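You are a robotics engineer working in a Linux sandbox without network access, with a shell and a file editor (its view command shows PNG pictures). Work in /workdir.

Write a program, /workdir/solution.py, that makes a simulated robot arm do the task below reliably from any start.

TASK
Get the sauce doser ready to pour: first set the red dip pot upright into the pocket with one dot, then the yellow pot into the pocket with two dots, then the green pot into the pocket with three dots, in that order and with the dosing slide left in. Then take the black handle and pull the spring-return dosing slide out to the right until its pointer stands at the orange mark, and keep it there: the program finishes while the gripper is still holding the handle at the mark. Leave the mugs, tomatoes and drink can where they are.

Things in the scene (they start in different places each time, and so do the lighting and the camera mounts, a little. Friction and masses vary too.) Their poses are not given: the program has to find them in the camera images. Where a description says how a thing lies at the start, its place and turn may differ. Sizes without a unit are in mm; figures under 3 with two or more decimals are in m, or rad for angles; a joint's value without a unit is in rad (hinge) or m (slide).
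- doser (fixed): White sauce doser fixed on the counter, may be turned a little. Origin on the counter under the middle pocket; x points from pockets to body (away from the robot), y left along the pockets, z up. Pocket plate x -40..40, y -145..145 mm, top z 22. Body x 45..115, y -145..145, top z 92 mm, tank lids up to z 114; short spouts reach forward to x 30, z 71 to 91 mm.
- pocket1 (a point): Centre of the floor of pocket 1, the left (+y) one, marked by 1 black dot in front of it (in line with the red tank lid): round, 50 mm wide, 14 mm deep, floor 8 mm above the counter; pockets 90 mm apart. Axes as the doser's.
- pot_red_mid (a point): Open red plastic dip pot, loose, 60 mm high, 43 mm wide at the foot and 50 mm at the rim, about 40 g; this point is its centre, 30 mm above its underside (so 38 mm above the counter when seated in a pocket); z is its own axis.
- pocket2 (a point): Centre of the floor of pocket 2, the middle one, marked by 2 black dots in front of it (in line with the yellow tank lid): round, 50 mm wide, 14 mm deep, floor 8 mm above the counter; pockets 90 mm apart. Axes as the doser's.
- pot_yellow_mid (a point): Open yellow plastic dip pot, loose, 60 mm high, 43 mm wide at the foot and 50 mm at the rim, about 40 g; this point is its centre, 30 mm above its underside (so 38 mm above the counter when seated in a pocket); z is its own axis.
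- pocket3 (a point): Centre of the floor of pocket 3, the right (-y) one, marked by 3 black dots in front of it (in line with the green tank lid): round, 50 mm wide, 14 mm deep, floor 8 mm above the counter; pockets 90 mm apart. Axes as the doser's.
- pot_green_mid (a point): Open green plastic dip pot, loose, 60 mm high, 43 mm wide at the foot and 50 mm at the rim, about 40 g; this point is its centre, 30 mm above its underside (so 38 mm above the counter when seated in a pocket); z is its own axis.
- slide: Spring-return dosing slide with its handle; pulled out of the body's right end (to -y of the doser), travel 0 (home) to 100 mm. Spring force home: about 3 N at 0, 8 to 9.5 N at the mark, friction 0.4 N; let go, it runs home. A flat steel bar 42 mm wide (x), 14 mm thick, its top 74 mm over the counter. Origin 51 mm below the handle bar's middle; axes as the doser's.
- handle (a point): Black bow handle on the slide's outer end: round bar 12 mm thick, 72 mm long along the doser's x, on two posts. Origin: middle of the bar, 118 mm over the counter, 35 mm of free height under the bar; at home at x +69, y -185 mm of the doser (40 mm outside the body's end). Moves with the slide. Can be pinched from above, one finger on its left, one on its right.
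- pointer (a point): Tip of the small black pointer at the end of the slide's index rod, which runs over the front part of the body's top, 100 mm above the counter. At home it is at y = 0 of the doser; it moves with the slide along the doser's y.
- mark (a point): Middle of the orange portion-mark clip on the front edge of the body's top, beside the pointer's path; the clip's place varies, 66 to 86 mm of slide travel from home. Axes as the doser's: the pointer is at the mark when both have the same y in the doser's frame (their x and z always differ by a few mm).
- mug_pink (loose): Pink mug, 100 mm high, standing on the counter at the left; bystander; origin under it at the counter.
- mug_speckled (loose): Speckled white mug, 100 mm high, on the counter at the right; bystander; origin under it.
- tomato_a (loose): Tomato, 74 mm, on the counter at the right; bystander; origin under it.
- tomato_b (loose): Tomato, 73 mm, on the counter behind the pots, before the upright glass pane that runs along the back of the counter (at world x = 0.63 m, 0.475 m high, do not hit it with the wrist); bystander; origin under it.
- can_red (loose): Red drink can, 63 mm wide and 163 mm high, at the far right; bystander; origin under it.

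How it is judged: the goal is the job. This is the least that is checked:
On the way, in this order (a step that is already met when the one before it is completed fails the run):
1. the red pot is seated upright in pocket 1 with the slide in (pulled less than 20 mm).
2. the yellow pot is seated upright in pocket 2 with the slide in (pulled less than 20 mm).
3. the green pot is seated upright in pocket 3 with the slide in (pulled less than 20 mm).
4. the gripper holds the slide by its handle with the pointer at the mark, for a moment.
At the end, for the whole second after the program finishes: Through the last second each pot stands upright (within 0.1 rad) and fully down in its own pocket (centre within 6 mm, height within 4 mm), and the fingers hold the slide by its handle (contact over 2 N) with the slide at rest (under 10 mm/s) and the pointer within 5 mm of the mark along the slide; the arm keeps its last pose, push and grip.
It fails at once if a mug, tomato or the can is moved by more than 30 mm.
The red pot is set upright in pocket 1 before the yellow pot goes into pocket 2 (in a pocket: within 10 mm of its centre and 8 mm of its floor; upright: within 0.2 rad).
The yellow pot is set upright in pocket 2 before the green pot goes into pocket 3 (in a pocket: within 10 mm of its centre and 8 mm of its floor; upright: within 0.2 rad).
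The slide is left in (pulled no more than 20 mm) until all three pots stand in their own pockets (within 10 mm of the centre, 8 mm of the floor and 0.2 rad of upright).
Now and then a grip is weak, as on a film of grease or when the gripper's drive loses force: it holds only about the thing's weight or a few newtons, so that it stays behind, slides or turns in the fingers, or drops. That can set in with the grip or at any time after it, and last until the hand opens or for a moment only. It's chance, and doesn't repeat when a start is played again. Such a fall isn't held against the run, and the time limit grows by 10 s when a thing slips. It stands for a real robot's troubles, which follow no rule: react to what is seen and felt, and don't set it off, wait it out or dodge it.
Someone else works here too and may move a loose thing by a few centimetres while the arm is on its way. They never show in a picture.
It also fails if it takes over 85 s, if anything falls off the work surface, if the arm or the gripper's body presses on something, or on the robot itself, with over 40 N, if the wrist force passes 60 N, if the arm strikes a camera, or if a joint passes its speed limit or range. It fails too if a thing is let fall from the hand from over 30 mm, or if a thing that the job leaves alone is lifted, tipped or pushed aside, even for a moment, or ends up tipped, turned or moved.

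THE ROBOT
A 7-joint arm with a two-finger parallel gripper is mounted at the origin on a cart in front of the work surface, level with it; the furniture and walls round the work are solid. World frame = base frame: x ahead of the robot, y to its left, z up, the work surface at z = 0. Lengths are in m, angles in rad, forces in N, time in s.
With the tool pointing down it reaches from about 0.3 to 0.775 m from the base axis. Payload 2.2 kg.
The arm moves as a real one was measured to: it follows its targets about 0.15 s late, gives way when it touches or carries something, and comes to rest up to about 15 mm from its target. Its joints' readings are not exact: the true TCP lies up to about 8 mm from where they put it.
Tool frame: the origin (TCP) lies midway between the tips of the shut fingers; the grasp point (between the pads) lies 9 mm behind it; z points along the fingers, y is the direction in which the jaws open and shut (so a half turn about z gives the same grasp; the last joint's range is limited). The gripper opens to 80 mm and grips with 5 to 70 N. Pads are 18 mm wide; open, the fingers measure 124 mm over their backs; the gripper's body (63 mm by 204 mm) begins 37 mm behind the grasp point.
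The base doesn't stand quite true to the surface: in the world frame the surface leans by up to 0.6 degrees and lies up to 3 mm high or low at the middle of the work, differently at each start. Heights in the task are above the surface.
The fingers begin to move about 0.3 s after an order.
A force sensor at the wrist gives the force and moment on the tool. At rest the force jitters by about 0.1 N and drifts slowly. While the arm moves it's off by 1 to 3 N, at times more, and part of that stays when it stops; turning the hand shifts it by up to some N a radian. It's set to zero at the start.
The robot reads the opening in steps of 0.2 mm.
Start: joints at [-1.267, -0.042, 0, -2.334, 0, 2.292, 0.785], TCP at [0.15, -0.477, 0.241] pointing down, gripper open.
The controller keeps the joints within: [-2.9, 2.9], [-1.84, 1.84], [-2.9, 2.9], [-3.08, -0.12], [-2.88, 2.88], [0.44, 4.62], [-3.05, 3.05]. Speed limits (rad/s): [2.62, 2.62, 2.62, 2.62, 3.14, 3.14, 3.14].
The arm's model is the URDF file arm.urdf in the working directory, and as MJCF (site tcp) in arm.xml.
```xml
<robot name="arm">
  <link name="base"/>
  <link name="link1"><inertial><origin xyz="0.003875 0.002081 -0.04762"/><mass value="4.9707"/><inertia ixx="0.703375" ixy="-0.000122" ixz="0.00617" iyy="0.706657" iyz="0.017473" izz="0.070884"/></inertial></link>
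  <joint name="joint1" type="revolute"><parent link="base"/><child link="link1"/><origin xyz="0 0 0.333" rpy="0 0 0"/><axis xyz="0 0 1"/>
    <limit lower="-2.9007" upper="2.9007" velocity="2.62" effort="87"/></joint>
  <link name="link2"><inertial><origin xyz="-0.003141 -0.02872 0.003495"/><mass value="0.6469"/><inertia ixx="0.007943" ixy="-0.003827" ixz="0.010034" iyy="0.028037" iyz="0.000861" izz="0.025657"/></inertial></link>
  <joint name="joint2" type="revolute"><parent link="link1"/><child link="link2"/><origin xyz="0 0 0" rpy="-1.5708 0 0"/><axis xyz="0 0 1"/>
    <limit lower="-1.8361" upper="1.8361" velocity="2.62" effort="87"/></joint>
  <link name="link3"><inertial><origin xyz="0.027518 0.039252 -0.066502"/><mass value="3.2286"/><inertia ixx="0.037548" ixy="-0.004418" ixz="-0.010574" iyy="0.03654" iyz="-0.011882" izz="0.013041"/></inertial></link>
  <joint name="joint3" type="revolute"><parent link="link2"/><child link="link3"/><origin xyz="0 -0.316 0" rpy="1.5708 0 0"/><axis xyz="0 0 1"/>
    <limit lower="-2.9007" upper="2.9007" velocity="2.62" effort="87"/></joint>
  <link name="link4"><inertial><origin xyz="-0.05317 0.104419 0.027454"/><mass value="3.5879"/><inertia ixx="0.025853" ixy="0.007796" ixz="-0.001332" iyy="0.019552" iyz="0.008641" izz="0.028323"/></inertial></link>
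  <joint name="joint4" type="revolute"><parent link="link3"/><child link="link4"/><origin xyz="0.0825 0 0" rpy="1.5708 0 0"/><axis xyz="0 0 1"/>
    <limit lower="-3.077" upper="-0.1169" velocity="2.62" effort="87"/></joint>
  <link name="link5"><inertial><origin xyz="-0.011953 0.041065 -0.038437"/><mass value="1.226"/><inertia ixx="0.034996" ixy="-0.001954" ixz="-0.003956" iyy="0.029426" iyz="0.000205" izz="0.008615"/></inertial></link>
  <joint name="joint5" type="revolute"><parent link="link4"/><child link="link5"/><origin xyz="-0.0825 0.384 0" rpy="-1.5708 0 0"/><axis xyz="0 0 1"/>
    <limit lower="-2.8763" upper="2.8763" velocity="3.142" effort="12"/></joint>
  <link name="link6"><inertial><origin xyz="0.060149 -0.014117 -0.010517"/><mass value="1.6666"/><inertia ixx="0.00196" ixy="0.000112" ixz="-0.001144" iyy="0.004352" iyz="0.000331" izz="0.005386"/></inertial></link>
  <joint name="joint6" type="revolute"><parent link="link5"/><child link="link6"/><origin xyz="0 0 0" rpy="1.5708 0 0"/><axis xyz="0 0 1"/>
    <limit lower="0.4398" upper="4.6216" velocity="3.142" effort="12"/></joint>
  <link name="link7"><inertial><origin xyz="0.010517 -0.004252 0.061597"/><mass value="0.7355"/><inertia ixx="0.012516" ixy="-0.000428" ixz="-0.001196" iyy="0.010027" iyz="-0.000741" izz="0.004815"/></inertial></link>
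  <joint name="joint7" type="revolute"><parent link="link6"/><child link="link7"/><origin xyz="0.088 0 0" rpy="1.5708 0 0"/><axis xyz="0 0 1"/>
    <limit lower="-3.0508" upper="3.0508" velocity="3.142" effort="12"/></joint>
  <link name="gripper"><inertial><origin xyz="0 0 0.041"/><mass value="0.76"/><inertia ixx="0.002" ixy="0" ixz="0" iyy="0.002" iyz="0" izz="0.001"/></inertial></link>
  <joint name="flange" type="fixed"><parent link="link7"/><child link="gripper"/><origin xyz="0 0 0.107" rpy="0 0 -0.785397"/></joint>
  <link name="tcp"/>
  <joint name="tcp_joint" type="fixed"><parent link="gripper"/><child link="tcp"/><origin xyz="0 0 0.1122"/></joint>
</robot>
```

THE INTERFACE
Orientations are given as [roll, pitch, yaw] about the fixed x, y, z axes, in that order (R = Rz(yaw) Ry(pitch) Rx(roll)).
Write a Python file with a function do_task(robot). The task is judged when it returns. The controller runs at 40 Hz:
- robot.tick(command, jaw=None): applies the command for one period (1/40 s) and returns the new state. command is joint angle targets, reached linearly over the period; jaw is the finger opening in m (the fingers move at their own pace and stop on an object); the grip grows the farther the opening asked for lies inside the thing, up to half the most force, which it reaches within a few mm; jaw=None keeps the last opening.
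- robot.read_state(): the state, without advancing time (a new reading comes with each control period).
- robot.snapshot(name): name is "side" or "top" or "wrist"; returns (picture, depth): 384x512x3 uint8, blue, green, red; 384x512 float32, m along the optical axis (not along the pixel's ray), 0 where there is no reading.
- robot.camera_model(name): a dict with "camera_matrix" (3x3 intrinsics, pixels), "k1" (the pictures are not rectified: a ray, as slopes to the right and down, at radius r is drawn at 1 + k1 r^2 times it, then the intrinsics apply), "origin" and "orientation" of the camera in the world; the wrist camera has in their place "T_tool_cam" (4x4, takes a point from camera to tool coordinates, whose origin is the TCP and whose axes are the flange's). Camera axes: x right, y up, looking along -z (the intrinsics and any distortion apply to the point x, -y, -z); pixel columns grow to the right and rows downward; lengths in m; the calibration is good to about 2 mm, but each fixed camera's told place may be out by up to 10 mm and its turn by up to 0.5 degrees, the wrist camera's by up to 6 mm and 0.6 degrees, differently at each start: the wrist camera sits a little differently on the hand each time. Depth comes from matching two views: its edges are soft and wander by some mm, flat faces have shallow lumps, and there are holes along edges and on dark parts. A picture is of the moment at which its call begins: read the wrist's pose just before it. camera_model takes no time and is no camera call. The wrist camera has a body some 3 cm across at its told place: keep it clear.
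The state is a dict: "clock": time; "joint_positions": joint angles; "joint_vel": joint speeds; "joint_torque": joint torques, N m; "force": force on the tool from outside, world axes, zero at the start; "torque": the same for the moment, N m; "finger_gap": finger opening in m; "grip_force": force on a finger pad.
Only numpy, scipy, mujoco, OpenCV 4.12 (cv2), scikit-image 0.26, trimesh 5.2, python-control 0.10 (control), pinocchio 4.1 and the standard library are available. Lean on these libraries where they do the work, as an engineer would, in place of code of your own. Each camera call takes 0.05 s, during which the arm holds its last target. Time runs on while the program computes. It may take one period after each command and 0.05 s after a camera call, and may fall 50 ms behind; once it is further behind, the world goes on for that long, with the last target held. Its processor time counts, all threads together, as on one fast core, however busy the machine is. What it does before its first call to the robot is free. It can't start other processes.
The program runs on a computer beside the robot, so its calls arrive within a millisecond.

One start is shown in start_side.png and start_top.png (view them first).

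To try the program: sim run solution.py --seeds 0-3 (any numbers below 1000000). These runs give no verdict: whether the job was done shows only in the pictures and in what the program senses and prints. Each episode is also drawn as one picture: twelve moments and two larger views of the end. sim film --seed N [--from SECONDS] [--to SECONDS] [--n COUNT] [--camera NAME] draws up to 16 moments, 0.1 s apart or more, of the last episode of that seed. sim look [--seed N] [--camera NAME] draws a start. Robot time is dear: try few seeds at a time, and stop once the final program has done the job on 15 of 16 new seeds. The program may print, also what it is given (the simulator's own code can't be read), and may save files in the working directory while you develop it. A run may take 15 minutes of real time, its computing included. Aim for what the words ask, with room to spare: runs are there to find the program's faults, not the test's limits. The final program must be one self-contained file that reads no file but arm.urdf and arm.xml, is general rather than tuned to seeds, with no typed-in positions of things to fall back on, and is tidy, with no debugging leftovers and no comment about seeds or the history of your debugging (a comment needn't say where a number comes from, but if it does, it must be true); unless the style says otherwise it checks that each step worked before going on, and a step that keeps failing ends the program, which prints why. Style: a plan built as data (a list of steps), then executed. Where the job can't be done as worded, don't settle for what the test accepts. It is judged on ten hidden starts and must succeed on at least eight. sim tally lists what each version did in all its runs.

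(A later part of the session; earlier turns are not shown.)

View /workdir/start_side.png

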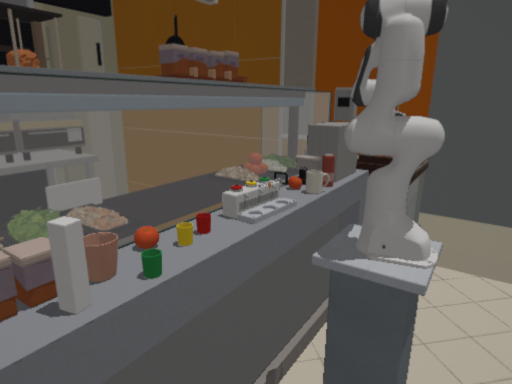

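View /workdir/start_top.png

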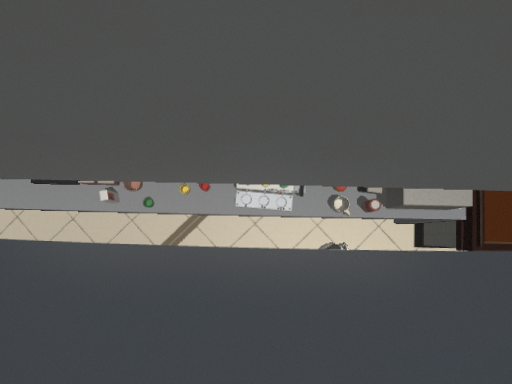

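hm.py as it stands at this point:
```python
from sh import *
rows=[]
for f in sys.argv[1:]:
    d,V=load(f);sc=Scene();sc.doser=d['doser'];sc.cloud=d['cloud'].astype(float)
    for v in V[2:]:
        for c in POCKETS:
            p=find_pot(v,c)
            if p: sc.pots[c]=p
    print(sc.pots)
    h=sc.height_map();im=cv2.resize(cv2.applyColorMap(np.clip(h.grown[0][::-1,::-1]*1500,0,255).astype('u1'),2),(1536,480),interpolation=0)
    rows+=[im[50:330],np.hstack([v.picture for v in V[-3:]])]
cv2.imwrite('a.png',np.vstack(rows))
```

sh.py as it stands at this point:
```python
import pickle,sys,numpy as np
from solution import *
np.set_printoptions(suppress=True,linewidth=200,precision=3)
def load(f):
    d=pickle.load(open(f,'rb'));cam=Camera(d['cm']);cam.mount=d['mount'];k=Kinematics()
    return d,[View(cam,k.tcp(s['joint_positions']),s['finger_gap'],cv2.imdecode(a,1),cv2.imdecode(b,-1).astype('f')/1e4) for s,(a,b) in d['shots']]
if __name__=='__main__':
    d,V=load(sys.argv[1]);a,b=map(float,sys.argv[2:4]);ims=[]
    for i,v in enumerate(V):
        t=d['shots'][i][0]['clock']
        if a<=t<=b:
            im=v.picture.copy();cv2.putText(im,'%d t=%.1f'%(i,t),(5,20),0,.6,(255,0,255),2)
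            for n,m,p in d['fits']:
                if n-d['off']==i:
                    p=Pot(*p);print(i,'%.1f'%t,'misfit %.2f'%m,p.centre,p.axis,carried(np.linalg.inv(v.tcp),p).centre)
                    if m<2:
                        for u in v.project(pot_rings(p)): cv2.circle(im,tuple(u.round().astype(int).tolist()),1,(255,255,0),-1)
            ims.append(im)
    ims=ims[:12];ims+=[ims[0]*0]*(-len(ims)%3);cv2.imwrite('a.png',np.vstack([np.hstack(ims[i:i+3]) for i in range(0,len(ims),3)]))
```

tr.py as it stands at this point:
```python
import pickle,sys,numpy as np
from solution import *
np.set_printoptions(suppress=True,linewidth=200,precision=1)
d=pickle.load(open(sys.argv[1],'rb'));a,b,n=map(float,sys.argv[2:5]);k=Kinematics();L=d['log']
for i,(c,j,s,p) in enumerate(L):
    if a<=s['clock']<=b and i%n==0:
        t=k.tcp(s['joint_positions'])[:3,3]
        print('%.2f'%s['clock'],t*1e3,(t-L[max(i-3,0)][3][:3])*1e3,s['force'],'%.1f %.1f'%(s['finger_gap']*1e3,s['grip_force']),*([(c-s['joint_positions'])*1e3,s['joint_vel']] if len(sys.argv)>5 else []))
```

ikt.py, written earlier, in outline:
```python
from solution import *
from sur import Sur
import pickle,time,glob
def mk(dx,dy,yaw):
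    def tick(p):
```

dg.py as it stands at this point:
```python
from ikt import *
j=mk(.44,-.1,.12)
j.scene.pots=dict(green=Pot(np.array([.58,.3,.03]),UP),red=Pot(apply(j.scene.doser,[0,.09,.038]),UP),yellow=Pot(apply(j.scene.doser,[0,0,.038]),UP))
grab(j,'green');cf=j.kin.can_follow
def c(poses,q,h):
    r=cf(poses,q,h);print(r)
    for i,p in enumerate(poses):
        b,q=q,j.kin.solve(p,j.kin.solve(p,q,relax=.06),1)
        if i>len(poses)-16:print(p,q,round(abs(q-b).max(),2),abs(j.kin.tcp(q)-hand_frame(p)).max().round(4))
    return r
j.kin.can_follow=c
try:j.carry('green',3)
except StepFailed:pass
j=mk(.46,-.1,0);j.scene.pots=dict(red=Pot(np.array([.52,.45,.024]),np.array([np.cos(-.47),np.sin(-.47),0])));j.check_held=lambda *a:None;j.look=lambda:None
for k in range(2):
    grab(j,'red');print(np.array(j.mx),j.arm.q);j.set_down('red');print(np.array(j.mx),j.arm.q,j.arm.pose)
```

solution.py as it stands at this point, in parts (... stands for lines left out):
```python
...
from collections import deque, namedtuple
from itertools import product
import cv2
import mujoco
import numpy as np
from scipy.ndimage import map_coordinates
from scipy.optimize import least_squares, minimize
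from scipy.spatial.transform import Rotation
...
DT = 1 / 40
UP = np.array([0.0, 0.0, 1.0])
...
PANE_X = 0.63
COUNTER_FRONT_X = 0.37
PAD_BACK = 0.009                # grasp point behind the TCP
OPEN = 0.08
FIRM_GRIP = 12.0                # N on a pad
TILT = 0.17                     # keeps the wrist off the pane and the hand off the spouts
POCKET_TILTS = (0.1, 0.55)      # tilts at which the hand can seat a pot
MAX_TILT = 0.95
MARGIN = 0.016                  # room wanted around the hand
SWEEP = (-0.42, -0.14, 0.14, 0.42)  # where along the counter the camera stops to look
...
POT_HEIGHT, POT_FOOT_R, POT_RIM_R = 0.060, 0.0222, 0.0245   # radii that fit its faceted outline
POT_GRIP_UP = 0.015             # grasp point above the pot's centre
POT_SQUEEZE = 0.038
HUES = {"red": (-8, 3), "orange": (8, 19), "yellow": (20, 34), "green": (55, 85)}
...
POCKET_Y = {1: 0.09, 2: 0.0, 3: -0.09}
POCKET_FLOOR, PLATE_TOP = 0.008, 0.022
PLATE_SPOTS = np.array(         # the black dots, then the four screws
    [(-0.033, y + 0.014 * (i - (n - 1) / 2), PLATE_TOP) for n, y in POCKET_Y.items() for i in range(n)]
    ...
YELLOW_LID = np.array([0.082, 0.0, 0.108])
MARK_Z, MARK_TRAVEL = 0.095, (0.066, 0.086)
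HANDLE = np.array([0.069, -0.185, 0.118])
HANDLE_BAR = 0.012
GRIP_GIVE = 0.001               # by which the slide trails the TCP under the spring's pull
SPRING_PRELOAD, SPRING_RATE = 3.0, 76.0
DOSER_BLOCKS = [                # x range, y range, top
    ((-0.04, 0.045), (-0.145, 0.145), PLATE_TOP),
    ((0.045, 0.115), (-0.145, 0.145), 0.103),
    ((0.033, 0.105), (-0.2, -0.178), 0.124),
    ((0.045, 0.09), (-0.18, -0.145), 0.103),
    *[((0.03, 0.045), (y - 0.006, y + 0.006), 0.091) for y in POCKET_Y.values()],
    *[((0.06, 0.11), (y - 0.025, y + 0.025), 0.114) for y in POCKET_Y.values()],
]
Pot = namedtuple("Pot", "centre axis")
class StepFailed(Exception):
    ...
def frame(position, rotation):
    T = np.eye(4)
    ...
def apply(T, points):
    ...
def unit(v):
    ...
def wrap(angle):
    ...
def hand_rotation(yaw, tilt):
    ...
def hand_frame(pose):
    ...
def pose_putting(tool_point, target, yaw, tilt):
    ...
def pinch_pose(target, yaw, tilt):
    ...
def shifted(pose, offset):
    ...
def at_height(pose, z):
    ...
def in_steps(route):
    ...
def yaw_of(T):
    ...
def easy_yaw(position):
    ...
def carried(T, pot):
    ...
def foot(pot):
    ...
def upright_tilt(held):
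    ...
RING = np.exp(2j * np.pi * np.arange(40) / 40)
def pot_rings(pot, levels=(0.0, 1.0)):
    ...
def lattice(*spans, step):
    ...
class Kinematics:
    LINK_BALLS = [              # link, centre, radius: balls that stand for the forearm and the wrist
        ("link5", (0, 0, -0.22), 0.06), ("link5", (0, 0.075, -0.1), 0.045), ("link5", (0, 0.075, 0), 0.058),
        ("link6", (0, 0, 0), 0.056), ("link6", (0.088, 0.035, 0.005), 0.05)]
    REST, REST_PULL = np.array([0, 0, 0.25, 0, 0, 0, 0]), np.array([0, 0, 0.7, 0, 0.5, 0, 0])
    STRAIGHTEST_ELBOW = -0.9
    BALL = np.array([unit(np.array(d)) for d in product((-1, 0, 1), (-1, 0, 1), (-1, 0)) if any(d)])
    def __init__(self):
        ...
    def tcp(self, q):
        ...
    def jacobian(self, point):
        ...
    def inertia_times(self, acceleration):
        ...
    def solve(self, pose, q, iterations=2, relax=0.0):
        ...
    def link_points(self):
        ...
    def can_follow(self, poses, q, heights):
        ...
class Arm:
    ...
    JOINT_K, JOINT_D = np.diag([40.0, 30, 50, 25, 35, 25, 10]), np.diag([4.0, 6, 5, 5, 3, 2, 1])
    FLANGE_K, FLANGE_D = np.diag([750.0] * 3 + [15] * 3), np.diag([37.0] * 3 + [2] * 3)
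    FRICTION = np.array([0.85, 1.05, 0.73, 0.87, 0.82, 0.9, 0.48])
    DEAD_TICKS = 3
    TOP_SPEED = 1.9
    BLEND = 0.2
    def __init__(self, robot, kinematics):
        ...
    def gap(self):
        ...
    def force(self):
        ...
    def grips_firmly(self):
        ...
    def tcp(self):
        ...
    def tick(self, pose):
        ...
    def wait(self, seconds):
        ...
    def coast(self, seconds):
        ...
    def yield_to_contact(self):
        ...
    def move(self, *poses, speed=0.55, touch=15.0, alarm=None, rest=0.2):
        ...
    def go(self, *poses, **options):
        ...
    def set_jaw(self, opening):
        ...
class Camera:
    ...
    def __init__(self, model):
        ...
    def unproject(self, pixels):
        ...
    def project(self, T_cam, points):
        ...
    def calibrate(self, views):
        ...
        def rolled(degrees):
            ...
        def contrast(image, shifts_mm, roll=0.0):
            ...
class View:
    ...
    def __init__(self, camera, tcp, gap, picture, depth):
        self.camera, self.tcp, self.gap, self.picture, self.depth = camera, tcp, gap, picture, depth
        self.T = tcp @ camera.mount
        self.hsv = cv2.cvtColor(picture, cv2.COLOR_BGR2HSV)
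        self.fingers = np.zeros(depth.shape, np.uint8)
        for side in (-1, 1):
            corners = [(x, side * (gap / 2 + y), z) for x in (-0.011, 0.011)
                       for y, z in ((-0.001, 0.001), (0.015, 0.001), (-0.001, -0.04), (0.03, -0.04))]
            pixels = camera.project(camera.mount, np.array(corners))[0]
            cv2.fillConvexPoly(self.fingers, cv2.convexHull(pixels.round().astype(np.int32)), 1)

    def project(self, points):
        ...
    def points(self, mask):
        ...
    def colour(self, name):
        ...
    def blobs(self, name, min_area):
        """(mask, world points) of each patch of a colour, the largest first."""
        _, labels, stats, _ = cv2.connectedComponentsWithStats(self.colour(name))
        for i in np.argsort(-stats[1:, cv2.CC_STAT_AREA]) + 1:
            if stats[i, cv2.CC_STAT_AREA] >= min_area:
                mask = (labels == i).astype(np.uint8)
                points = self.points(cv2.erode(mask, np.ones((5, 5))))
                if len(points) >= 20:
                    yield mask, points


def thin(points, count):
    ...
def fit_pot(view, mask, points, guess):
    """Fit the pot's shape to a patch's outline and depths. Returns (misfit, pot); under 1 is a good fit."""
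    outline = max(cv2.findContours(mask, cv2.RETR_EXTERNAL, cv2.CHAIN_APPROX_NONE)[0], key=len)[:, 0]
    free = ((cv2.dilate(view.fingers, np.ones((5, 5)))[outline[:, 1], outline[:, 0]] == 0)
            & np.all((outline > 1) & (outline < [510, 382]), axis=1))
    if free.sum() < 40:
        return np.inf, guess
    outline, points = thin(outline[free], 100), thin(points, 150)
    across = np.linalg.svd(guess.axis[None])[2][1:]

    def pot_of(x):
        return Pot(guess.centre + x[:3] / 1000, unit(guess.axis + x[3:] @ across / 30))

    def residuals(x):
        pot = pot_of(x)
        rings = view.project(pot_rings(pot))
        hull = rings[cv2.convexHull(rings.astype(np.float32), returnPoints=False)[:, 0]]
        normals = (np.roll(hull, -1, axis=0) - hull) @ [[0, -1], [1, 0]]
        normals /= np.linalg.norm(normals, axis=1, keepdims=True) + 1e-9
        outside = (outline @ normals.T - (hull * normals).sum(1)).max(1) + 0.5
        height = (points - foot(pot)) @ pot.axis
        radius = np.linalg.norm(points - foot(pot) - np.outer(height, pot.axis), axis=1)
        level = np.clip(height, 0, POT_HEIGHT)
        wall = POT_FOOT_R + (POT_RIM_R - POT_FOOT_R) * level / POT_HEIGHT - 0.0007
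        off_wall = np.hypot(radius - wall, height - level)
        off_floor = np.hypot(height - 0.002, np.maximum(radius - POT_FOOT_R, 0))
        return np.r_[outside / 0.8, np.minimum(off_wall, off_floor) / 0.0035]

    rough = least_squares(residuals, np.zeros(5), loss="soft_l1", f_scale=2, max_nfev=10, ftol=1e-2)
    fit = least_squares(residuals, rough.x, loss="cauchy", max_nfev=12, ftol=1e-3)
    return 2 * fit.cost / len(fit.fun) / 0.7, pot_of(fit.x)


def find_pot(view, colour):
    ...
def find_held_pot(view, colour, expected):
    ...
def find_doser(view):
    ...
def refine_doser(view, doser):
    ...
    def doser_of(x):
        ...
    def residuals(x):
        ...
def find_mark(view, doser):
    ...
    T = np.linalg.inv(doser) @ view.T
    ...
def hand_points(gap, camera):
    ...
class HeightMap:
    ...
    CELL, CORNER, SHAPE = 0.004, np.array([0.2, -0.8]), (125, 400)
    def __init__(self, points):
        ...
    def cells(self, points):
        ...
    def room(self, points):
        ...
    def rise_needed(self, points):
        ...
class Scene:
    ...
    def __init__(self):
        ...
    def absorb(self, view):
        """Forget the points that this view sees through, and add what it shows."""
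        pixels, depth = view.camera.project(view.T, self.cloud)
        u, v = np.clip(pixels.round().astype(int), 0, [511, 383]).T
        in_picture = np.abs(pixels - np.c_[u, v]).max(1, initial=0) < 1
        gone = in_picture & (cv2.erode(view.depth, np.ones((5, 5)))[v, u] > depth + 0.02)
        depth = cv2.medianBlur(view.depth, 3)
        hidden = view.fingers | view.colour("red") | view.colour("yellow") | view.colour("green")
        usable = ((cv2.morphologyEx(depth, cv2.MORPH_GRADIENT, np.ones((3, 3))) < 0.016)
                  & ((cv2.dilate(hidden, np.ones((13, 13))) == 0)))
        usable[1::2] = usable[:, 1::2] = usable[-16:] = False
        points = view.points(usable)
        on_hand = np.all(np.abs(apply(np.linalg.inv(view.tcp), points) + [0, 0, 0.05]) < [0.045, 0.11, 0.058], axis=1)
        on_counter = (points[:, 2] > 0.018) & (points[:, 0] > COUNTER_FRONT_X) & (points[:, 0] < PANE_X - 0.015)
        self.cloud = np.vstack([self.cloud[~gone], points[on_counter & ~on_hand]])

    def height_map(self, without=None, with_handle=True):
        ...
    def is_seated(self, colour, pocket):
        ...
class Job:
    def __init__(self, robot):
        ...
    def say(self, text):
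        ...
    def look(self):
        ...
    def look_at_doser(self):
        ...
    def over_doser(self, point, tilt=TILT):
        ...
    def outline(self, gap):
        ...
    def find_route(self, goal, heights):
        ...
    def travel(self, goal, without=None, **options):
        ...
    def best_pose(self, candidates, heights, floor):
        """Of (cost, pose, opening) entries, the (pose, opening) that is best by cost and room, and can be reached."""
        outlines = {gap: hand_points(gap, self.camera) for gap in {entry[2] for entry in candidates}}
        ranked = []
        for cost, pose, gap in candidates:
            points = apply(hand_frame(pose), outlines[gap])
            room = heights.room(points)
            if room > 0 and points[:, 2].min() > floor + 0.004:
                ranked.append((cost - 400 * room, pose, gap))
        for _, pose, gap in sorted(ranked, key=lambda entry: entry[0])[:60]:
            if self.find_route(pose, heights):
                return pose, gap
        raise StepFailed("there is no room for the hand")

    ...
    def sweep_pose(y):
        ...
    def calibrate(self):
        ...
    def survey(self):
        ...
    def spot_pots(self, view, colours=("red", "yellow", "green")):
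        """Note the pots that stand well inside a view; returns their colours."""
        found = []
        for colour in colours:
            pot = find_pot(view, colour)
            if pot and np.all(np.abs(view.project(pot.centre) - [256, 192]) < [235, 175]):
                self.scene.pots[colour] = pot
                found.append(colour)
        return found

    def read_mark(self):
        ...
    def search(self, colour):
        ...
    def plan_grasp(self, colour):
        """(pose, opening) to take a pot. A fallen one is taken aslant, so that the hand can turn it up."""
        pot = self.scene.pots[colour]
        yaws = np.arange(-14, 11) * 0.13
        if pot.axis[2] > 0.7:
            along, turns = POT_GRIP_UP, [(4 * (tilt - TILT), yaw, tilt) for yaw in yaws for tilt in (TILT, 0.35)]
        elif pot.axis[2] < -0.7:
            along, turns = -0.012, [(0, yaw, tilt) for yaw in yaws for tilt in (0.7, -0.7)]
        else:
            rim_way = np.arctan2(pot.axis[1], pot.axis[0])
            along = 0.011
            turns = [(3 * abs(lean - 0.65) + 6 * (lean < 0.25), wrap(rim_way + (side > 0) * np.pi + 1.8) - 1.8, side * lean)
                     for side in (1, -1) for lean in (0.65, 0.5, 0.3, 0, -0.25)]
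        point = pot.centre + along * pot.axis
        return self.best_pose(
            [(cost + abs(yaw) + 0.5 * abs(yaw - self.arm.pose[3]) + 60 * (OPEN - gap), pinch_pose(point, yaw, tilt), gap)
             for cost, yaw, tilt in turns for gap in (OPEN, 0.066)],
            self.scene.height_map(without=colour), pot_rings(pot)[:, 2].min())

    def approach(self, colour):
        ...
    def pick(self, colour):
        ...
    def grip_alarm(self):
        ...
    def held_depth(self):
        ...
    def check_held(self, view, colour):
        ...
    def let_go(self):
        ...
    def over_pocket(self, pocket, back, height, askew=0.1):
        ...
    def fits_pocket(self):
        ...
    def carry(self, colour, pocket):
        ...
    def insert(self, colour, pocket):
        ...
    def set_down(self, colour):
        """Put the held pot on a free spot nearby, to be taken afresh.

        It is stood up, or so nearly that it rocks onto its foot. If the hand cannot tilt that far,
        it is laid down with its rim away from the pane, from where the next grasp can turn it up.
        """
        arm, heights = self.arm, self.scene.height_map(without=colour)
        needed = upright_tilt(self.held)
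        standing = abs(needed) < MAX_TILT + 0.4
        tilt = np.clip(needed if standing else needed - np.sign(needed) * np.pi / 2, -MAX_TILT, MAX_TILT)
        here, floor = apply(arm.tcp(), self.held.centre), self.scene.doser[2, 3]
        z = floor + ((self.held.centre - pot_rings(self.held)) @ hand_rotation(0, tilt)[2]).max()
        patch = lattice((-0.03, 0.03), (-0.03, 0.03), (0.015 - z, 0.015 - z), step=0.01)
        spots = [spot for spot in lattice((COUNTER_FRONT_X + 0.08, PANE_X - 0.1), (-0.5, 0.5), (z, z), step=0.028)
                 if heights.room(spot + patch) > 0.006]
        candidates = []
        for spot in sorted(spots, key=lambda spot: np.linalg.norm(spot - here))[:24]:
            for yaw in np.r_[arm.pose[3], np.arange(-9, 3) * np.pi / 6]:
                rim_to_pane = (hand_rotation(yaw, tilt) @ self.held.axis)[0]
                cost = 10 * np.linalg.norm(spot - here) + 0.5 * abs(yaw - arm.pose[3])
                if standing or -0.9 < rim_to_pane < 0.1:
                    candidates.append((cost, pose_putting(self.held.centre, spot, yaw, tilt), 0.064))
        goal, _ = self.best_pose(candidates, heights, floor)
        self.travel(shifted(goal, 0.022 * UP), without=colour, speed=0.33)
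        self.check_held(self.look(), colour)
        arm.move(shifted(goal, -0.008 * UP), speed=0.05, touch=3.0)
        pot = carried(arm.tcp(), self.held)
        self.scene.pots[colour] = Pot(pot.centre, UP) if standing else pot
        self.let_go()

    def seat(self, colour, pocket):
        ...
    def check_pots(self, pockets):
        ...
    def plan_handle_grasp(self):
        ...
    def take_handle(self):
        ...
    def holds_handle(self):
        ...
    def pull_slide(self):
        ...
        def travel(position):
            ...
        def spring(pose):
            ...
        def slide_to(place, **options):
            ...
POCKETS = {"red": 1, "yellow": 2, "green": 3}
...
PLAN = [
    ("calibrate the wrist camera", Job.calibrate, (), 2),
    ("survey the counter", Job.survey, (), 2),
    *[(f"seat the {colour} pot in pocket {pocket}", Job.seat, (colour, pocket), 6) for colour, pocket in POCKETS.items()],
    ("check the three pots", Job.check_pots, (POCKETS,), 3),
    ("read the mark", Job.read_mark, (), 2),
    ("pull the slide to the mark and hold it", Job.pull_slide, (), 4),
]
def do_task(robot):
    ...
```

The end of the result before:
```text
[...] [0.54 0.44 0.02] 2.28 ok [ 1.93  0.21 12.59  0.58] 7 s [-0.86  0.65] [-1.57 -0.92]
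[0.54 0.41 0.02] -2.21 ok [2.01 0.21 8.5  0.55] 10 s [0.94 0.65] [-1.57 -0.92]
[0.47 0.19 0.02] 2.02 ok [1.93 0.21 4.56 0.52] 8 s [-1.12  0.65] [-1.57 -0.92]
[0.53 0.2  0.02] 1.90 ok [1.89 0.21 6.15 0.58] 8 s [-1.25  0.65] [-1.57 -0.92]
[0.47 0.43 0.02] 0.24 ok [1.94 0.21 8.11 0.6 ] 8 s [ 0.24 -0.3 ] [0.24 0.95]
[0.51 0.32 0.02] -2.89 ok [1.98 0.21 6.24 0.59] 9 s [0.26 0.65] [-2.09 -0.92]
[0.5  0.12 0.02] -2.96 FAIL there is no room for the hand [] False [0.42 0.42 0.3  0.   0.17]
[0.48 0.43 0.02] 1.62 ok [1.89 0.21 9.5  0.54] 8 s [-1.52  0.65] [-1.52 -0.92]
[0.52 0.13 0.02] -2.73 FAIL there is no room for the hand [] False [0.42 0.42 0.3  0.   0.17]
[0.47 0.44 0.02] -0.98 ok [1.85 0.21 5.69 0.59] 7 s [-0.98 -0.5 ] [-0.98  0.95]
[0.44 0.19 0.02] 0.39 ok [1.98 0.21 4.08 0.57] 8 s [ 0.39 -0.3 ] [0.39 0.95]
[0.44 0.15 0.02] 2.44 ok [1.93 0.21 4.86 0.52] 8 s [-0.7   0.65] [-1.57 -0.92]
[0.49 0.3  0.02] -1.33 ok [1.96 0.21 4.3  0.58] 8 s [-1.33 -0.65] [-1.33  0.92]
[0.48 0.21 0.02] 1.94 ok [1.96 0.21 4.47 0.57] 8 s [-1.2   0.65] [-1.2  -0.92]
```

```bash
cd /workdir; python3 - <<'E'
s=open('solution.py').read()
s=s.replace("if standing or -0.9 < rim_to_pane < 0.1:","if standing or (-0.9 < rim_to_pane < 0.1 and np.linalg.norm(spot - here) > 0.06):")
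open('solution.py','w').write(s)
E
timeout 1500 sh dev2.sh 4-7
```

```text
seed 4: ran (25.12 s, 1.0 s of it while the program computed)
  peaks (forces smoothed over 0.04 s; joint_speed as a share of its limit): {'wrist_N': 3.06, 'joint_speed': 0.78}
  printed:
    [  3.8 s] camera mount corrected by [-1.   1.9 -5.1] mm
    [  3.8 s] calibrate the wrist camera: done
    [  7.6 s] survey the counter: done
    [ 18.6 s] TOPPLED [ 0.45  0.18  0.04 -3.   -0.85]
    [ 18.6 s] topple: done
    [ 23.3 s] seat the red pot in pocket 1: there is no room for the hand
    [ 23.3 s] seat the red pot in pocket 1: there is no room for the hand
    [ 23.3 s] seat the red pot in pocket 1: there is no room for the hand
    [ 23.3 s] seat the red pot in pocket 1: there is no room for the hand
    [ 23.3 s] seat the red pot in pocket 1: there is no room for the hand
    [ 23.3 s] seat the red pot in pocket 1: there is no room for the hand
    [ 23.3 s] giving up: could not seat the red pot in pocket 1 in 6 tries
    data/r_26103063.pkl
seed 5: ran (54.19 s, 1.87 s of it while the program computed)
  peaks (forces smoothed over 0.04 s; joint_speed as a share of its limit): {'wrist_N': 9.0, 'joint_speed': 0.67}
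  printed:
    [  3.8 s] camera mount corrected by [-4.   0.1 -3.1] mm
    [  3.8 s] calibrate the wrist camera: done
    [  7.6 s] survey the counter: done
    [ 19.0 s] TOPPLED [ 0.5   0.25  0.04 -1.5  -0.85]
    [ 19.0 s] topple: done
    [ 29.8 s] seat the red pot in pocket 1: the red pot had to be set down for a better grip
    [ 36.6 s] seat the red pot in pocket 1: the red pot had to be set down for a better grip
    [ 41.4 s] seat the red pot in pocket 1: the red pot has slipped from the fingers
    [ 46.1 s] seat the red pot in pocket 1: the red pot has slipped from the fingers
    [ 51.8 s] seat the red pot in pocket 1: the dots on the doser's plate cannot be made out
    [ 52.4 s] seat the red pot in pocket 1: the dots on the doser's plate cannot be made out
    [ 52.4 s] giving up: could not seat the red pot in pocket 1 in 6 tries
    data/r_26128563.pkl
seed 6: ran (41.67 s, 0.69 s of it while the program computed)
  peaks (forces smoothed over 0.04 s; joint_speed as a share of its limit): {'wrist_N': 8.53, 'joint_speed': 0.78}
  printed:
    [  3.8 s] camera mount corrected by [-0.3 -0.1  4. ] mm
    [  3.8 s] calibrate the wrist camera: done
    [  7.6 s] survey the counter: done
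    [ 17.8 s] TOPPLED [ 0.46  0.14  0.04 -4.   -0.85]
    [ 17.8 s] topple: done
    [ 30.9 s] seat the red pot in pocket 1: the red pot had to be set down for a better grip
            seat red [-0.3  0.4  0.8] [-0.06 -0.01  1.  ]
    [ 40.1 s] seat the red pot in pocket 1: done
    data/r_26116233.pkl
seed 7: ran (19.33 s, 0.21 s of it while the program computed)
  peaks (forces smoothed over 0.04 s; joint_speed as a share of its limit): {'wrist_N': 2.53, 'joint_speed': 0.66}
  printed:
    [  3.8 s] camera mount corrected by [-0.3  3.6  1.1] mm
    [  3.8 s] calibrate the wrist camera: done
    [  7.6 s] survey the counter: done
    [ 17.9 s] TOPPLED [ 0.46  0.14  0.04 -3.   -0.85]
    [ 17.9 s] topple: done
    [ 17.9 s] seat the red pot in pocket 1: there is no way for the arm to get there
    [ 17.9 s] seat the red pot in pocket 1: there is no way for the arm to get there
    [ 17.9 s] seat the red pot in pocket 1: there is no way for the arm to get there
    [ 17.9 s] seat the red pot in pocket 1: there is no way for the arm to get there
    [ 17.9 s] seat the red pot in pocket 1: there is no way for the arm to get there
    [ 17.9 s] seat the red pot in pocket 1: there is no way for the arm to get there
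    [ 17.9 s] giving up: could not seat the red pot in pocket 1 in 6 tries
    data/r_26099450.pkl
seed 4 drawn, picture: /workdir/pics/film_43_4.png
seed 5 drawn, picture: /workdir/pics/film_43_5.png
seed 6 drawn, picture: /workdir/pics/film_43_6.png
seed 7 drawn, picture: /workdir/pics/film_43_7.png
4 run
```

```bash
cd /workdir; python3 hm.py data/r_26103063.pkl; mv a.png b.png; python3 sh.py data/r_26128563.pkl 27 53 | awk '$4<3' | cut -c1-130; python3 tr.py data/r_26099450.pkl 15 18 10 1; python3 - <<'E'
import pickle,numpy as np
d=pickle.load(open('data/r_26099450.pkl','rb'));print([l[2]['joint_positions'].round(2) for l in d['log'][-100::20]],d['log'][-1][2]['joint_positions'])
E
```

View /workdir/a.png

View /workdir/b.png

```text
{'red': Pot(centre=array([0.451, 0.162, 0.028]), axis=array([-0.991, -0.131,  0.008])), 'yellow': Pot(centre=array([0.531, 0.253, 0.035]), axis=array([-0.078, -0.02 ,  0.997])), 'green': Pot(centre=array([0.468, 0.406, 0.035]), axis=array([-0.311,  0.328, -0.892]))}
14 27.5 misfit 1.57 [0.504 0.195 0.055] [ 0.019 -0.265  0.964] [ 0.011 -0.    -0.007]
14 27.5 misfit 1.92 [0.505 0.193 0.052] [ 0.039 -0.398  0.917] [ 0.011  0.    -0.004]
14 27.5 misfit 2.45 [0.505 0.196 0.049] [-0.005  0.147  0.989] [ 0.015 -0.    -0.004]
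14 27.5 misfit 2.60 [0.501 0.197 0.057] [-0.114 -0.982  0.15 ] [ 0.01  -0.004 -0.009]
15 30.8 misfit 0.33 [0.501 0.199 0.033] [-0.018  0.039  0.999] [ 0.023 -0.001  0.095]
16 31.5 misfit 0.38 [0.501 0.2   0.032] [-0.028  0.041  0.999] [ 0.011 -0.001  0.049]
17 33.4 misfit 1.86 [0.502 0.2   0.043] [-0.097  0.148  0.984] [0.003 0.    0.015]
17 33.4 misfit 2.81 [0.502 0.202 0.051] [ 0.141 -0.52   0.842] [0.003 0.001 0.007]
17 33.4 misfit 2.80 [0.504 0.194 0.045] [ 0.149 -0.532  0.834] [-0.004  0.001  0.013]
17 33.4 misfit 2.64 [0.49  0.198 0.059] [0.252 0.853 0.456] [ 0.001 -0.011 -0.001]
18 34.2 misfit 1.91 [0.503 0.222 0.052] [-0.051 -0.015  0.999] [0.003 0.    0.015]
18 34.2 misfit 1.91 [0.503 0.222 0.052] [-0.049 -0.014  0.999] [0.003 0.    0.015]
18 34.2 misfit 2.94 [0.505 0.218 0.056] [ 0.187 -0.658  0.729] [-0.002  0.001  0.011]
18 34.2 misfit 2.46 [0.504 0.221 0.068] [-0.613  0.532  0.584] [ 0.001  0.001 -0.001]
19 37.4 misfit 0.32 [0.503 0.226 0.033] [-0.045  0.027  0.999] [0.019 0.003 0.082]
20 38.2 misfit 0.32 [0.502 0.227 0.032] [-0.053  0.017  0.998] [ 0.01  -0.     0.048]
21 40.0 misfit 2.05 [0.503 0.228 0.044] [-0.169  0.043  0.985] [0.003 0.    0.014]
21 40.0 misfit 2.74 [0.498 0.219 0.058] [-0.467  0.749  0.47 ] [ 0.   -0.01 -0.  ]
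22 41.4 misfit 0.29 [0.503 0.227 0.034] [-0.055  0.017  0.998] [0.008 0.006 0.098]
23 42.0 misfit 0.68 [0.424 0.301 0.053] [-0.101 -0.238  0.966] [0.112 0.038 0.053]
23 42.0 misfit 2.61 [0.468 0.287 0.035] [ 0.118  0.072 -0.99 ] [0.07  0.042 0.079]
23 42.0 misfit 0.57 [0.427 0.304 0.038] [ 0.214  0.458 -0.863] [0.113 0.042 0.068]
23 42.0 misfit 1.05 [0.414 0.304 0.053] [-0.748  0.617 -0.242] [0.123 0.037 0.052]
23 42.0 misfit 0.73 [0.414 0.306 0.051] [-0.847  0.412  0.337] [0.124 0.039 0.054]
23 42.0 misfit 0.44 [0.426 0.302 0.049] [-0.265 -0.396  0.879] [0.111 0.04  0.058]
23 42.0 misfit 2.21 [0.469 0.273 0.054] [ 0.922 -0.386  0.011] [0.06  0.029 0.061]
23 42.0 misfit 0.96 [0.427 0.303 0.05 ] [ 0.109  0.31  -0.944] [0.111 0.041 0.057]
23 42.0 misfit 0.32 [0.503 0.227 0.033] [-0.048  0.014  0.999] [ 0.016 -0.     0.09 ]
24 42.9 misfit 0.38 [0.503 0.228 0.032] [-0.051  0.02   0.999] [ 0.011 -0.     0.049]
25 44.8 misfit 2.02 [0.504 0.228 0.043] [-0.171  0.042  0.984] [0.003 0.    0.014]
25 44.8 misfit 2.70 [0.507 0.238 0.059] [-0.884 -0.267  0.384] [ 0.002  0.01  -0.001]
25 44.8 misfit 2.70 [0.498 0.219 0.058] [-0.45   0.762  0.466] [ 0.    -0.011 -0.   ]
26 46.1 misfit 0.29 [0.502 0.229 0.034] [-0.051  0.018  0.999] [0.01  0.006 0.097]
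27 46.8 misfit 0.25 [0.425 0.301 0.034] [-0.005 -0.021  1.   ] [0.108 0.05  0.074]
27 46.8 misfit 0.31 [0.502 0.229 0.033] [-0.052  0.008  0.999] [0.016 0.    0.09 ]
28 47.5 misfit 0.41 [0.501 0.23  0.032] [-0.055  0.006  0.998] [0.011 0.    0.048]
29 49.4 misfit 1.83 [0.501 0.23  0.048] [-0.117  0.01   0.993] [ 0.003 -0.     0.009]
29 49.4 misfit 2.52 [0.494 0.234 0.055] [ 0.518 -0.14   0.844] [0.009 0.001 0.001]
29 49.4 misfit 2.84 [0.499 0.219 0.058] [-0.609  0.649  0.456] [ 0.001 -0.012 -0.   ]
30 51.8 misfit 1.85 [ 0.424 -0.023  0.072] [-0.036 -0.017  0.999] [ 0.003 -0.     0.008]
30 51.8 misfit 2.96 [ 0.426 -0.032  0.08 ] [-0.739  0.419  0.528] [-0.001 -0.009  0.001]
31 52.4 misfit 1.95 [ 0.424 -0.023  0.066] [-0.076 -0.026  0.997] [0.003 0.    0.013]
31 52.4 misfit 2.92 [ 0.424 -0.033  0.079] [-0.73   0.433  0.528] [ 0.    -0.009 -0.   ]
15.04 [456.8 138.7  74.9] [ 0.5 -0.4  1.5] [-0.8 -0.2  0.1] 47.6 35.0 [ 14.  137.   13.    3.1  23.3 314.4  54.4] [-0.   0.6  0.1 -0.2 -0.   1.7  0.2]
15.29 [456.6 139.7  74.2] [0.3 0.5 0.8] [-0.  -0.5 -0.6] 47.6 35.0 [  8.4 119.2   6.4  52.5  32.  177.7  40. ] [0.  0.6 0.  0.1 0.1 1.2 0.1]
15.54 [457.1 139.7  60.8] [ 0.7  0.6 -1.4] [-1.   0.  -2.2] 47.6 35.0 [-12.6 -30.8   4.7 -26.7 -18.4  11.8  23.8] [-0.  0.  0.  0.  0.  0.  0.]
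15.79 [456.1 139.3  61.3] [-0.2  0.2 -0.9] [-0.7  0.  -0.7] 47.6 35.0 [-17.2  16.5   7.6  11.9 -17.6  35.9  27.2] [ 0. -0.  0. -0.  0.  0. -0.]
16.04 [457.1 139.6  57.4] [0.8 0.5 0.4] [-0.8  0.2  0.5] 47.6 35.0 [-24.   49.2  14.   26.7 -20.6  58.4  30.9] [-0.   0.2  0.   0.1 -0.   0.1  0. ]
16.29 [456.5 139.3  45. ] [ 0.2  0.2 -0.5] [-0.8  0.1 -1.4] 47.6 35.0 [-21.4  13.   12.    9.2 -19.9  34.7  25.3] [-0.   0.2  0.   0.1 -0.   0.1  0. ]
16.54 [456.7 139.3  41.9] [ 0.3  0.1 -0.3] [-0.2  0.3 -0.6] 47.6 35.0 [ -8.6 -11.6   3.2 -15.  -15.   22.1  26.9] [ 0.  0. -0. -0. -0.  0.  0.]
16.79 [456.2 139.1  41.9] [-0.2 -0.1 -0.3] [-0.6  0.  -0.7] 47.6 35.0 [-11.7  -8.1   5.3  -5.6 -14.1  21.3  24.9] [-0. -0.  0. -0.  0. -0.  0.]
17.04 [456.2 139.1  42.2] [-0.1 -0.  -0. ] [-0.6  0.  -0.3] 53.8 0.0 [-10.8 -19.    3.1  -8.9 -17.4 -10.5  22.9] [ 0.  0.  0.  0.  0.  0. -0.]
17.29 [456.3 139.1  42.5] [ 0.1 -0.  -0.2] [-0.2 -0.1 -1. ] 64.0 0.0 [ -19.8 -179.7   27.4 -105.    21.  -114.6  -46.5] [ 0. -0. -0. -0.  0. -0.  0.]
17.54 [453.4 139.7  84.7] [ 1.7  0.6 -0.2] [-0.8  1.  -0.8] 64.0 0.0 [ -24.  -181.7   41.3  -92.4   49.9 -123.2  -70.4] [-0.1 -1.1  0.2 -0.5  0.2 -0.5 -0.4]
17.79 [447.  138.8 119.8] [-1.3 -0.4  2.5] [-1.1  0.4 -1.1] 64.0 0.0 [ 21.3  22.5 -13.   15.2  19.8  31.2  12.4] [ 0.  0. -0. -0. -0. -0.  0.]
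[array([ 0.52,  0.62, -0.11, -2.71,  0.2 ,  4.16,  0.92]), array([ 0.51,  0.66, -0.1 , -2.7 ,  0.2 ,  4.18,  0.92]), array([ 0.51,  0.73, -0.1 , -2.66,  0.2 ,  4.22,  0.93]), array([ 0.51,  0.73, -0.1 , -2.66,  0.2 ,  4.22,  0.93]), array([ 0.5 ,  0.69, -0.1 , -2.69,  0.2 ,  4.21,  0.93])] [ 0.48710572  0.42336289 -0.05912306 -2.81672958  0.24979127  4.07556339
  0.84879726]
```

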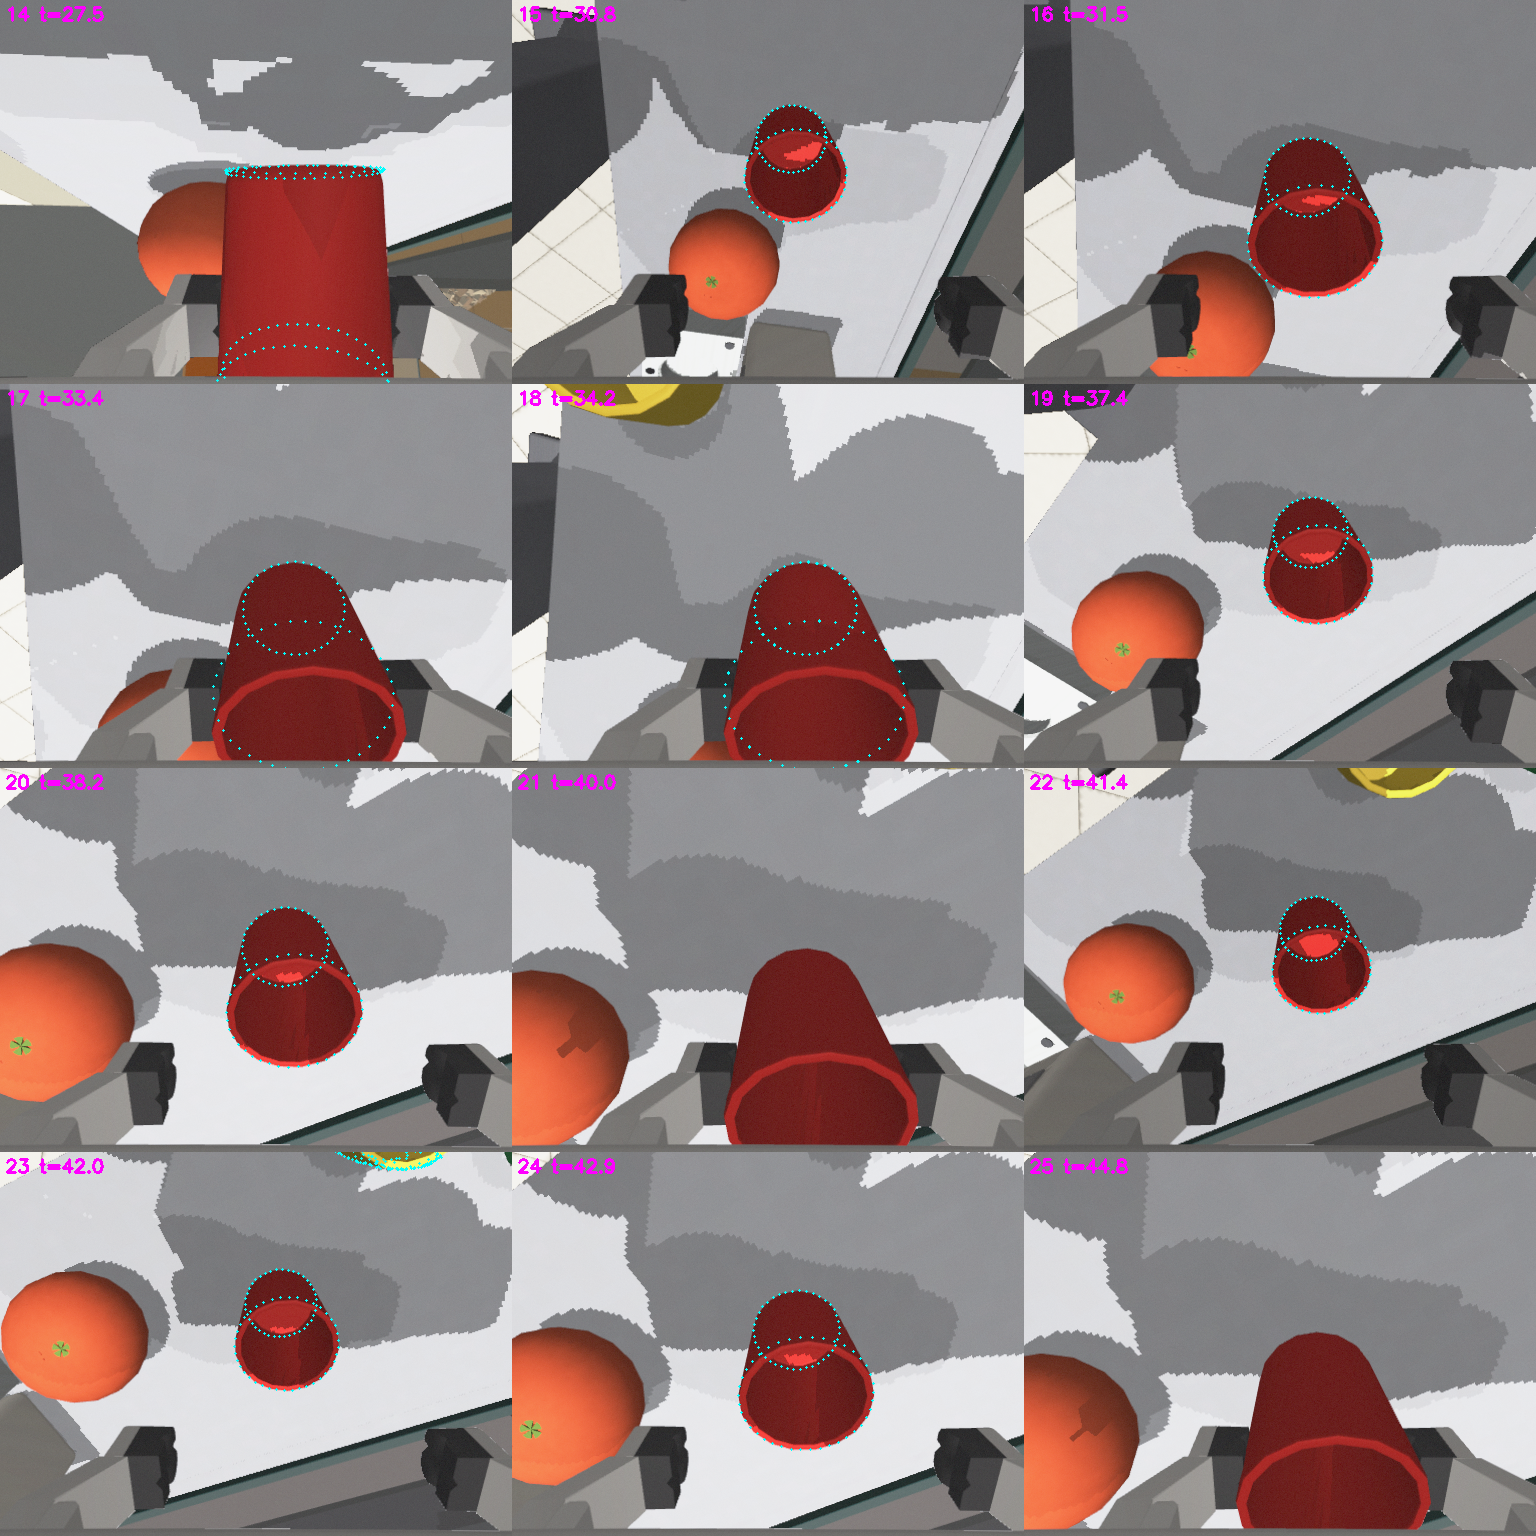

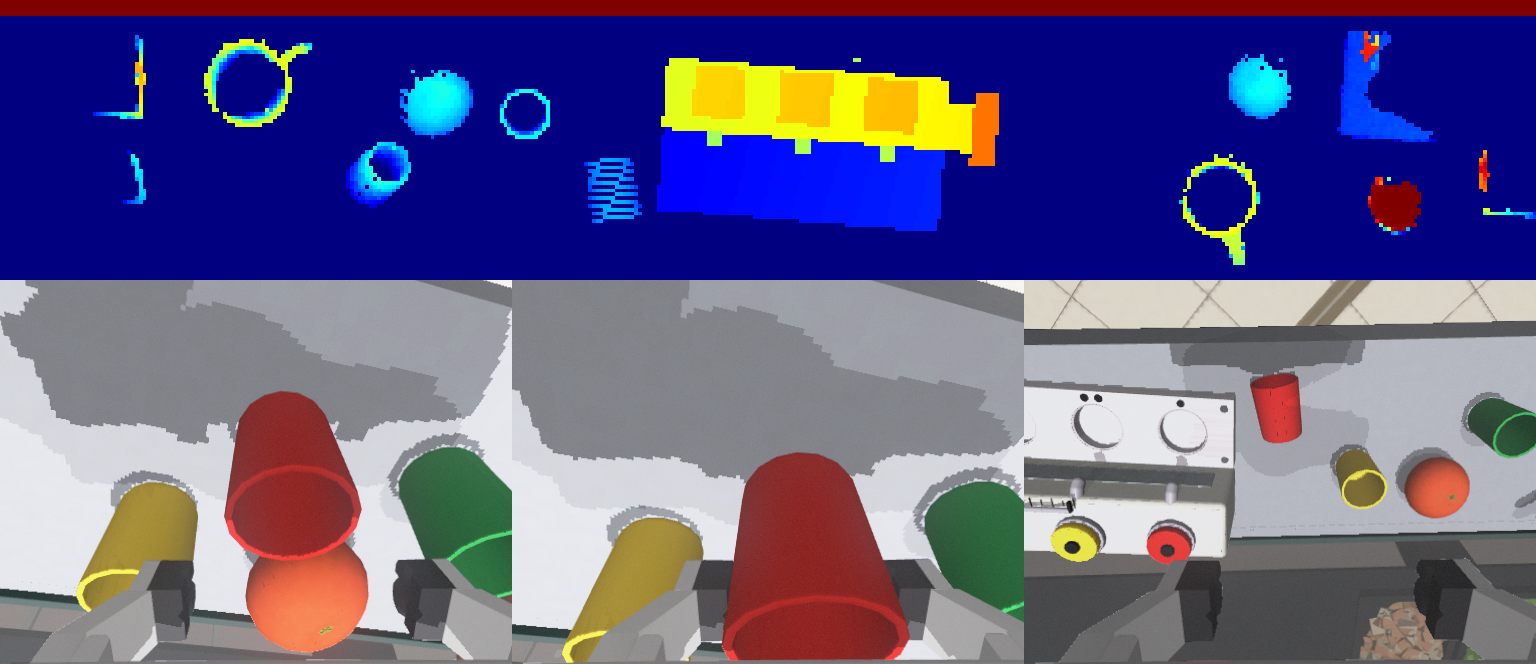

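```bash
cd /workdir; python3 - <<'E'
s=open('solution.py').read()
def sub(a,b):
    global s
    assert a in s,a
    s=s.replace(a,b)
sub("        self.fingers = np.zeros(depth.shape, np.uint8)\n","        self.hand = np.zeros(depth.shape, np.uint8)     # where the gripper's body and fingers may show\n        self.hand[-18:] = 1\n")
s=s.replace("self.fingers","self.hand").replace("view.fingers","view.hand").replace(" = usable[-16:]","")
sub("self.points(cv2.erode(mask, np.ones((5, 5))))","self.points(cv2.erode(mask, np.ones((5, 5))) > self.hand)")
sub("if pot and np.all(np.abs(view.project(pot.centre) - [256, 192]) < [235, 175]):","if pot and np.all(np.abs(view.project(pot_rings(pot)) - [256, 184]) < [254, 182]):")
sub("that stand well inside a view","that are wholly inside a view")
sub("for gap in (OPEN, 0.066)]","for gap in (OPEN, 0.068, 0.058)]")
sub("if room > 0 and points","if room >= 0 and points")
open('solution.py','w').write(s)
E
cat > refit.py <<'E'
from sh import *
import glob
for f in sorted(glob.glob('data/r_*')):
  try: d,V=load(f)
  except Exception: continue
  o=[]
  for v in V:
    if .04<v.gap<.052:
      for c in POCKETS:
        for m,p in v.blobs(c,2500):
          if np.linalg.norm(np.median(p,0)-v.tcp[:3,3])<.05:
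            e,pot=fit_pot(v,m,p,Pot(v.tcp[:3,3]-[0,0,.005],UP));h=carried(np.linalg.inv(v.tcp),pot);o.append('%.2f(%.0f %.0f %.2f)'%(e,h.centre[0]*1e3,h.centre[2]*1e3,upright_tilt(h)))
  print(f,*o)
d,V=load('data/r_26128563.pkl');cv2.imwrite('a.png',np.hstack([V[30].picture,V[31].picture]));print(d['doser'],V[30].tcp)
E
python3 refit.py
cat > dg.py <<'E'
from ikt import *
j=mk(.47,-.1,0);j.arm.pose=np.array([.448,.139,.117,-3,-.85]);j.arm.q=j.kin.solve(j.arm.pose,np.array([.487,.42,-.06,-2.82,.25,4.08,.85]),5)
cf=j.kin.can_follow
def c(poses,q,h):
    r=cf(poses,q,h);print(r)
    for i,p in enumerate(poses):
        b=q
        if not cf([p],q,h): q=j.kin.solve(p,j.kin.solve(p,q,relax=.06),1);print(i,p,q,round(abs(q-b).max(),2),abs(j.kin.tcp(q)-hand_frame(p)).max().round(4),h.room(j.kin.link_points()));break
        q=j.kin.solve(p,j.kin.solve(p,q,relax=.06),1)
    return r
j.kin.can_follow=c
print(j.find_route(j.sweep_pose(.139),j.scene.height_map()))
E
python3 dg.py
```

View /workdir/a.png

```text
data/r_21341740.pkl 0.18(3 3 0.13) 0.21(3 3 0.13) 0.22(3 3 0.14) 0.23(3 3 0.13)
data/r_21450668.pkl 0.21(3 3 0.13) 0.27(3 3 0.12) 0.25(3 3 0.12) 0.29(2 4 0.14) 0.19(2 3 0.14) 0.18(2 3 0.14) 0.28(3 3 0.13) 0.28(3 3 0.12) 0.28(3 3 0.13)
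data/r_21450799.pkl 0.19(3 4 0.14) 0.27(3 4 0.13) 0.23(3 4 0.13) 0.21(3 5 0.12) 0.22(3 4 0.13) 0.18(3 4 0.13) 0.16(3 3 0.13) 0.21(3 4 0.13) 0.22(3 3 0.13)
data/r_21455000.pkl 0.16(4 3 0.13) 0.19(4 3 0.13) 0.18(4 2 0.14) 0.16(3 3 0.13) 0.17(3 3 0.14) 0.17(3 3 0.14) 0.20(3 4 0.13) 1.03(2 6 0.12) 0.72(2 5 0.14)
data/r_21479597.pkl 0.44(9 29 0.11) 0.17(3 4 0.13) 0.20(3 3 0.13) 0.23(2 3 0.09) 0.24(4 -1 0.08) 0.18(4 -2 0.09) 0.20(4 -2 0.09) 0.22(3 4 0.14) 0.20(3 4 0.13) 0.19(3 4 0.13)
data/r_21600881.pkl
data/r_21601582.pkl
data/r_21629560.pkl 0.21(3 3 0.13) 0.25(5 -1 0.10)
data/r_26099450.pkl 0.28(3 2 0.12)
data/r_26103063.pkl 0.17(5 3 0.30)
data/r_26116233.pkl 0.21(3 3 0.13) 2.03(-4 -17 0.43) 0.26(-7 -5 -0.90) 0.23(3 3 0.12) 0.31(3 3 0.12) 0.29(3 2 0.13)
data/r_26128563.pkl 0.25(2 3 0.13) 3.04(18 -0 -0.21) 0.15(11 -7 1.21) 0.24(3 2 0.14) 0.22(4 2 0.14) 0.21(3 1 0.14) 0.22(3 2 0.14) 0.23(3 2 0.14) 0.45(3 2 0.14) 0.35(3 3 0.14)
[[ 0.999  0.037  0.005  0.435]
 [-0.038  0.999  0.012 -0.114]
 [-0.005 -0.012  1.    -0.001]
 [ 0.     0.     0.     1.   ]] [[-0.994  0.037  0.102  0.425]
 [ 0.037  0.999 -0.004 -0.023]
 [-0.102 -0.    -0.995  0.081]
 [ 0.     0.     0.     1.   ]]
False
6 [ 0.44  0.14  0.15 -2.4  -0.65] [-0.12  0.19  0.06 -2.68 -1.15  3.62  1.19] 0.36 0.0 0.016
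False
8 [ 0.43  0.14  0.12 -2.2  -0.58] [-0.25  0.33  0.15 -2.55 -1.49  3.59  1.28] 0.34 0.0 0.016
False
5 [ 0.45  0.14  0.12 -3.   -0.38] [ 0.94  0.17 -0.48 -2.7   0.59  3.22  0.52] 0.36 0.0001 0.016
None
```

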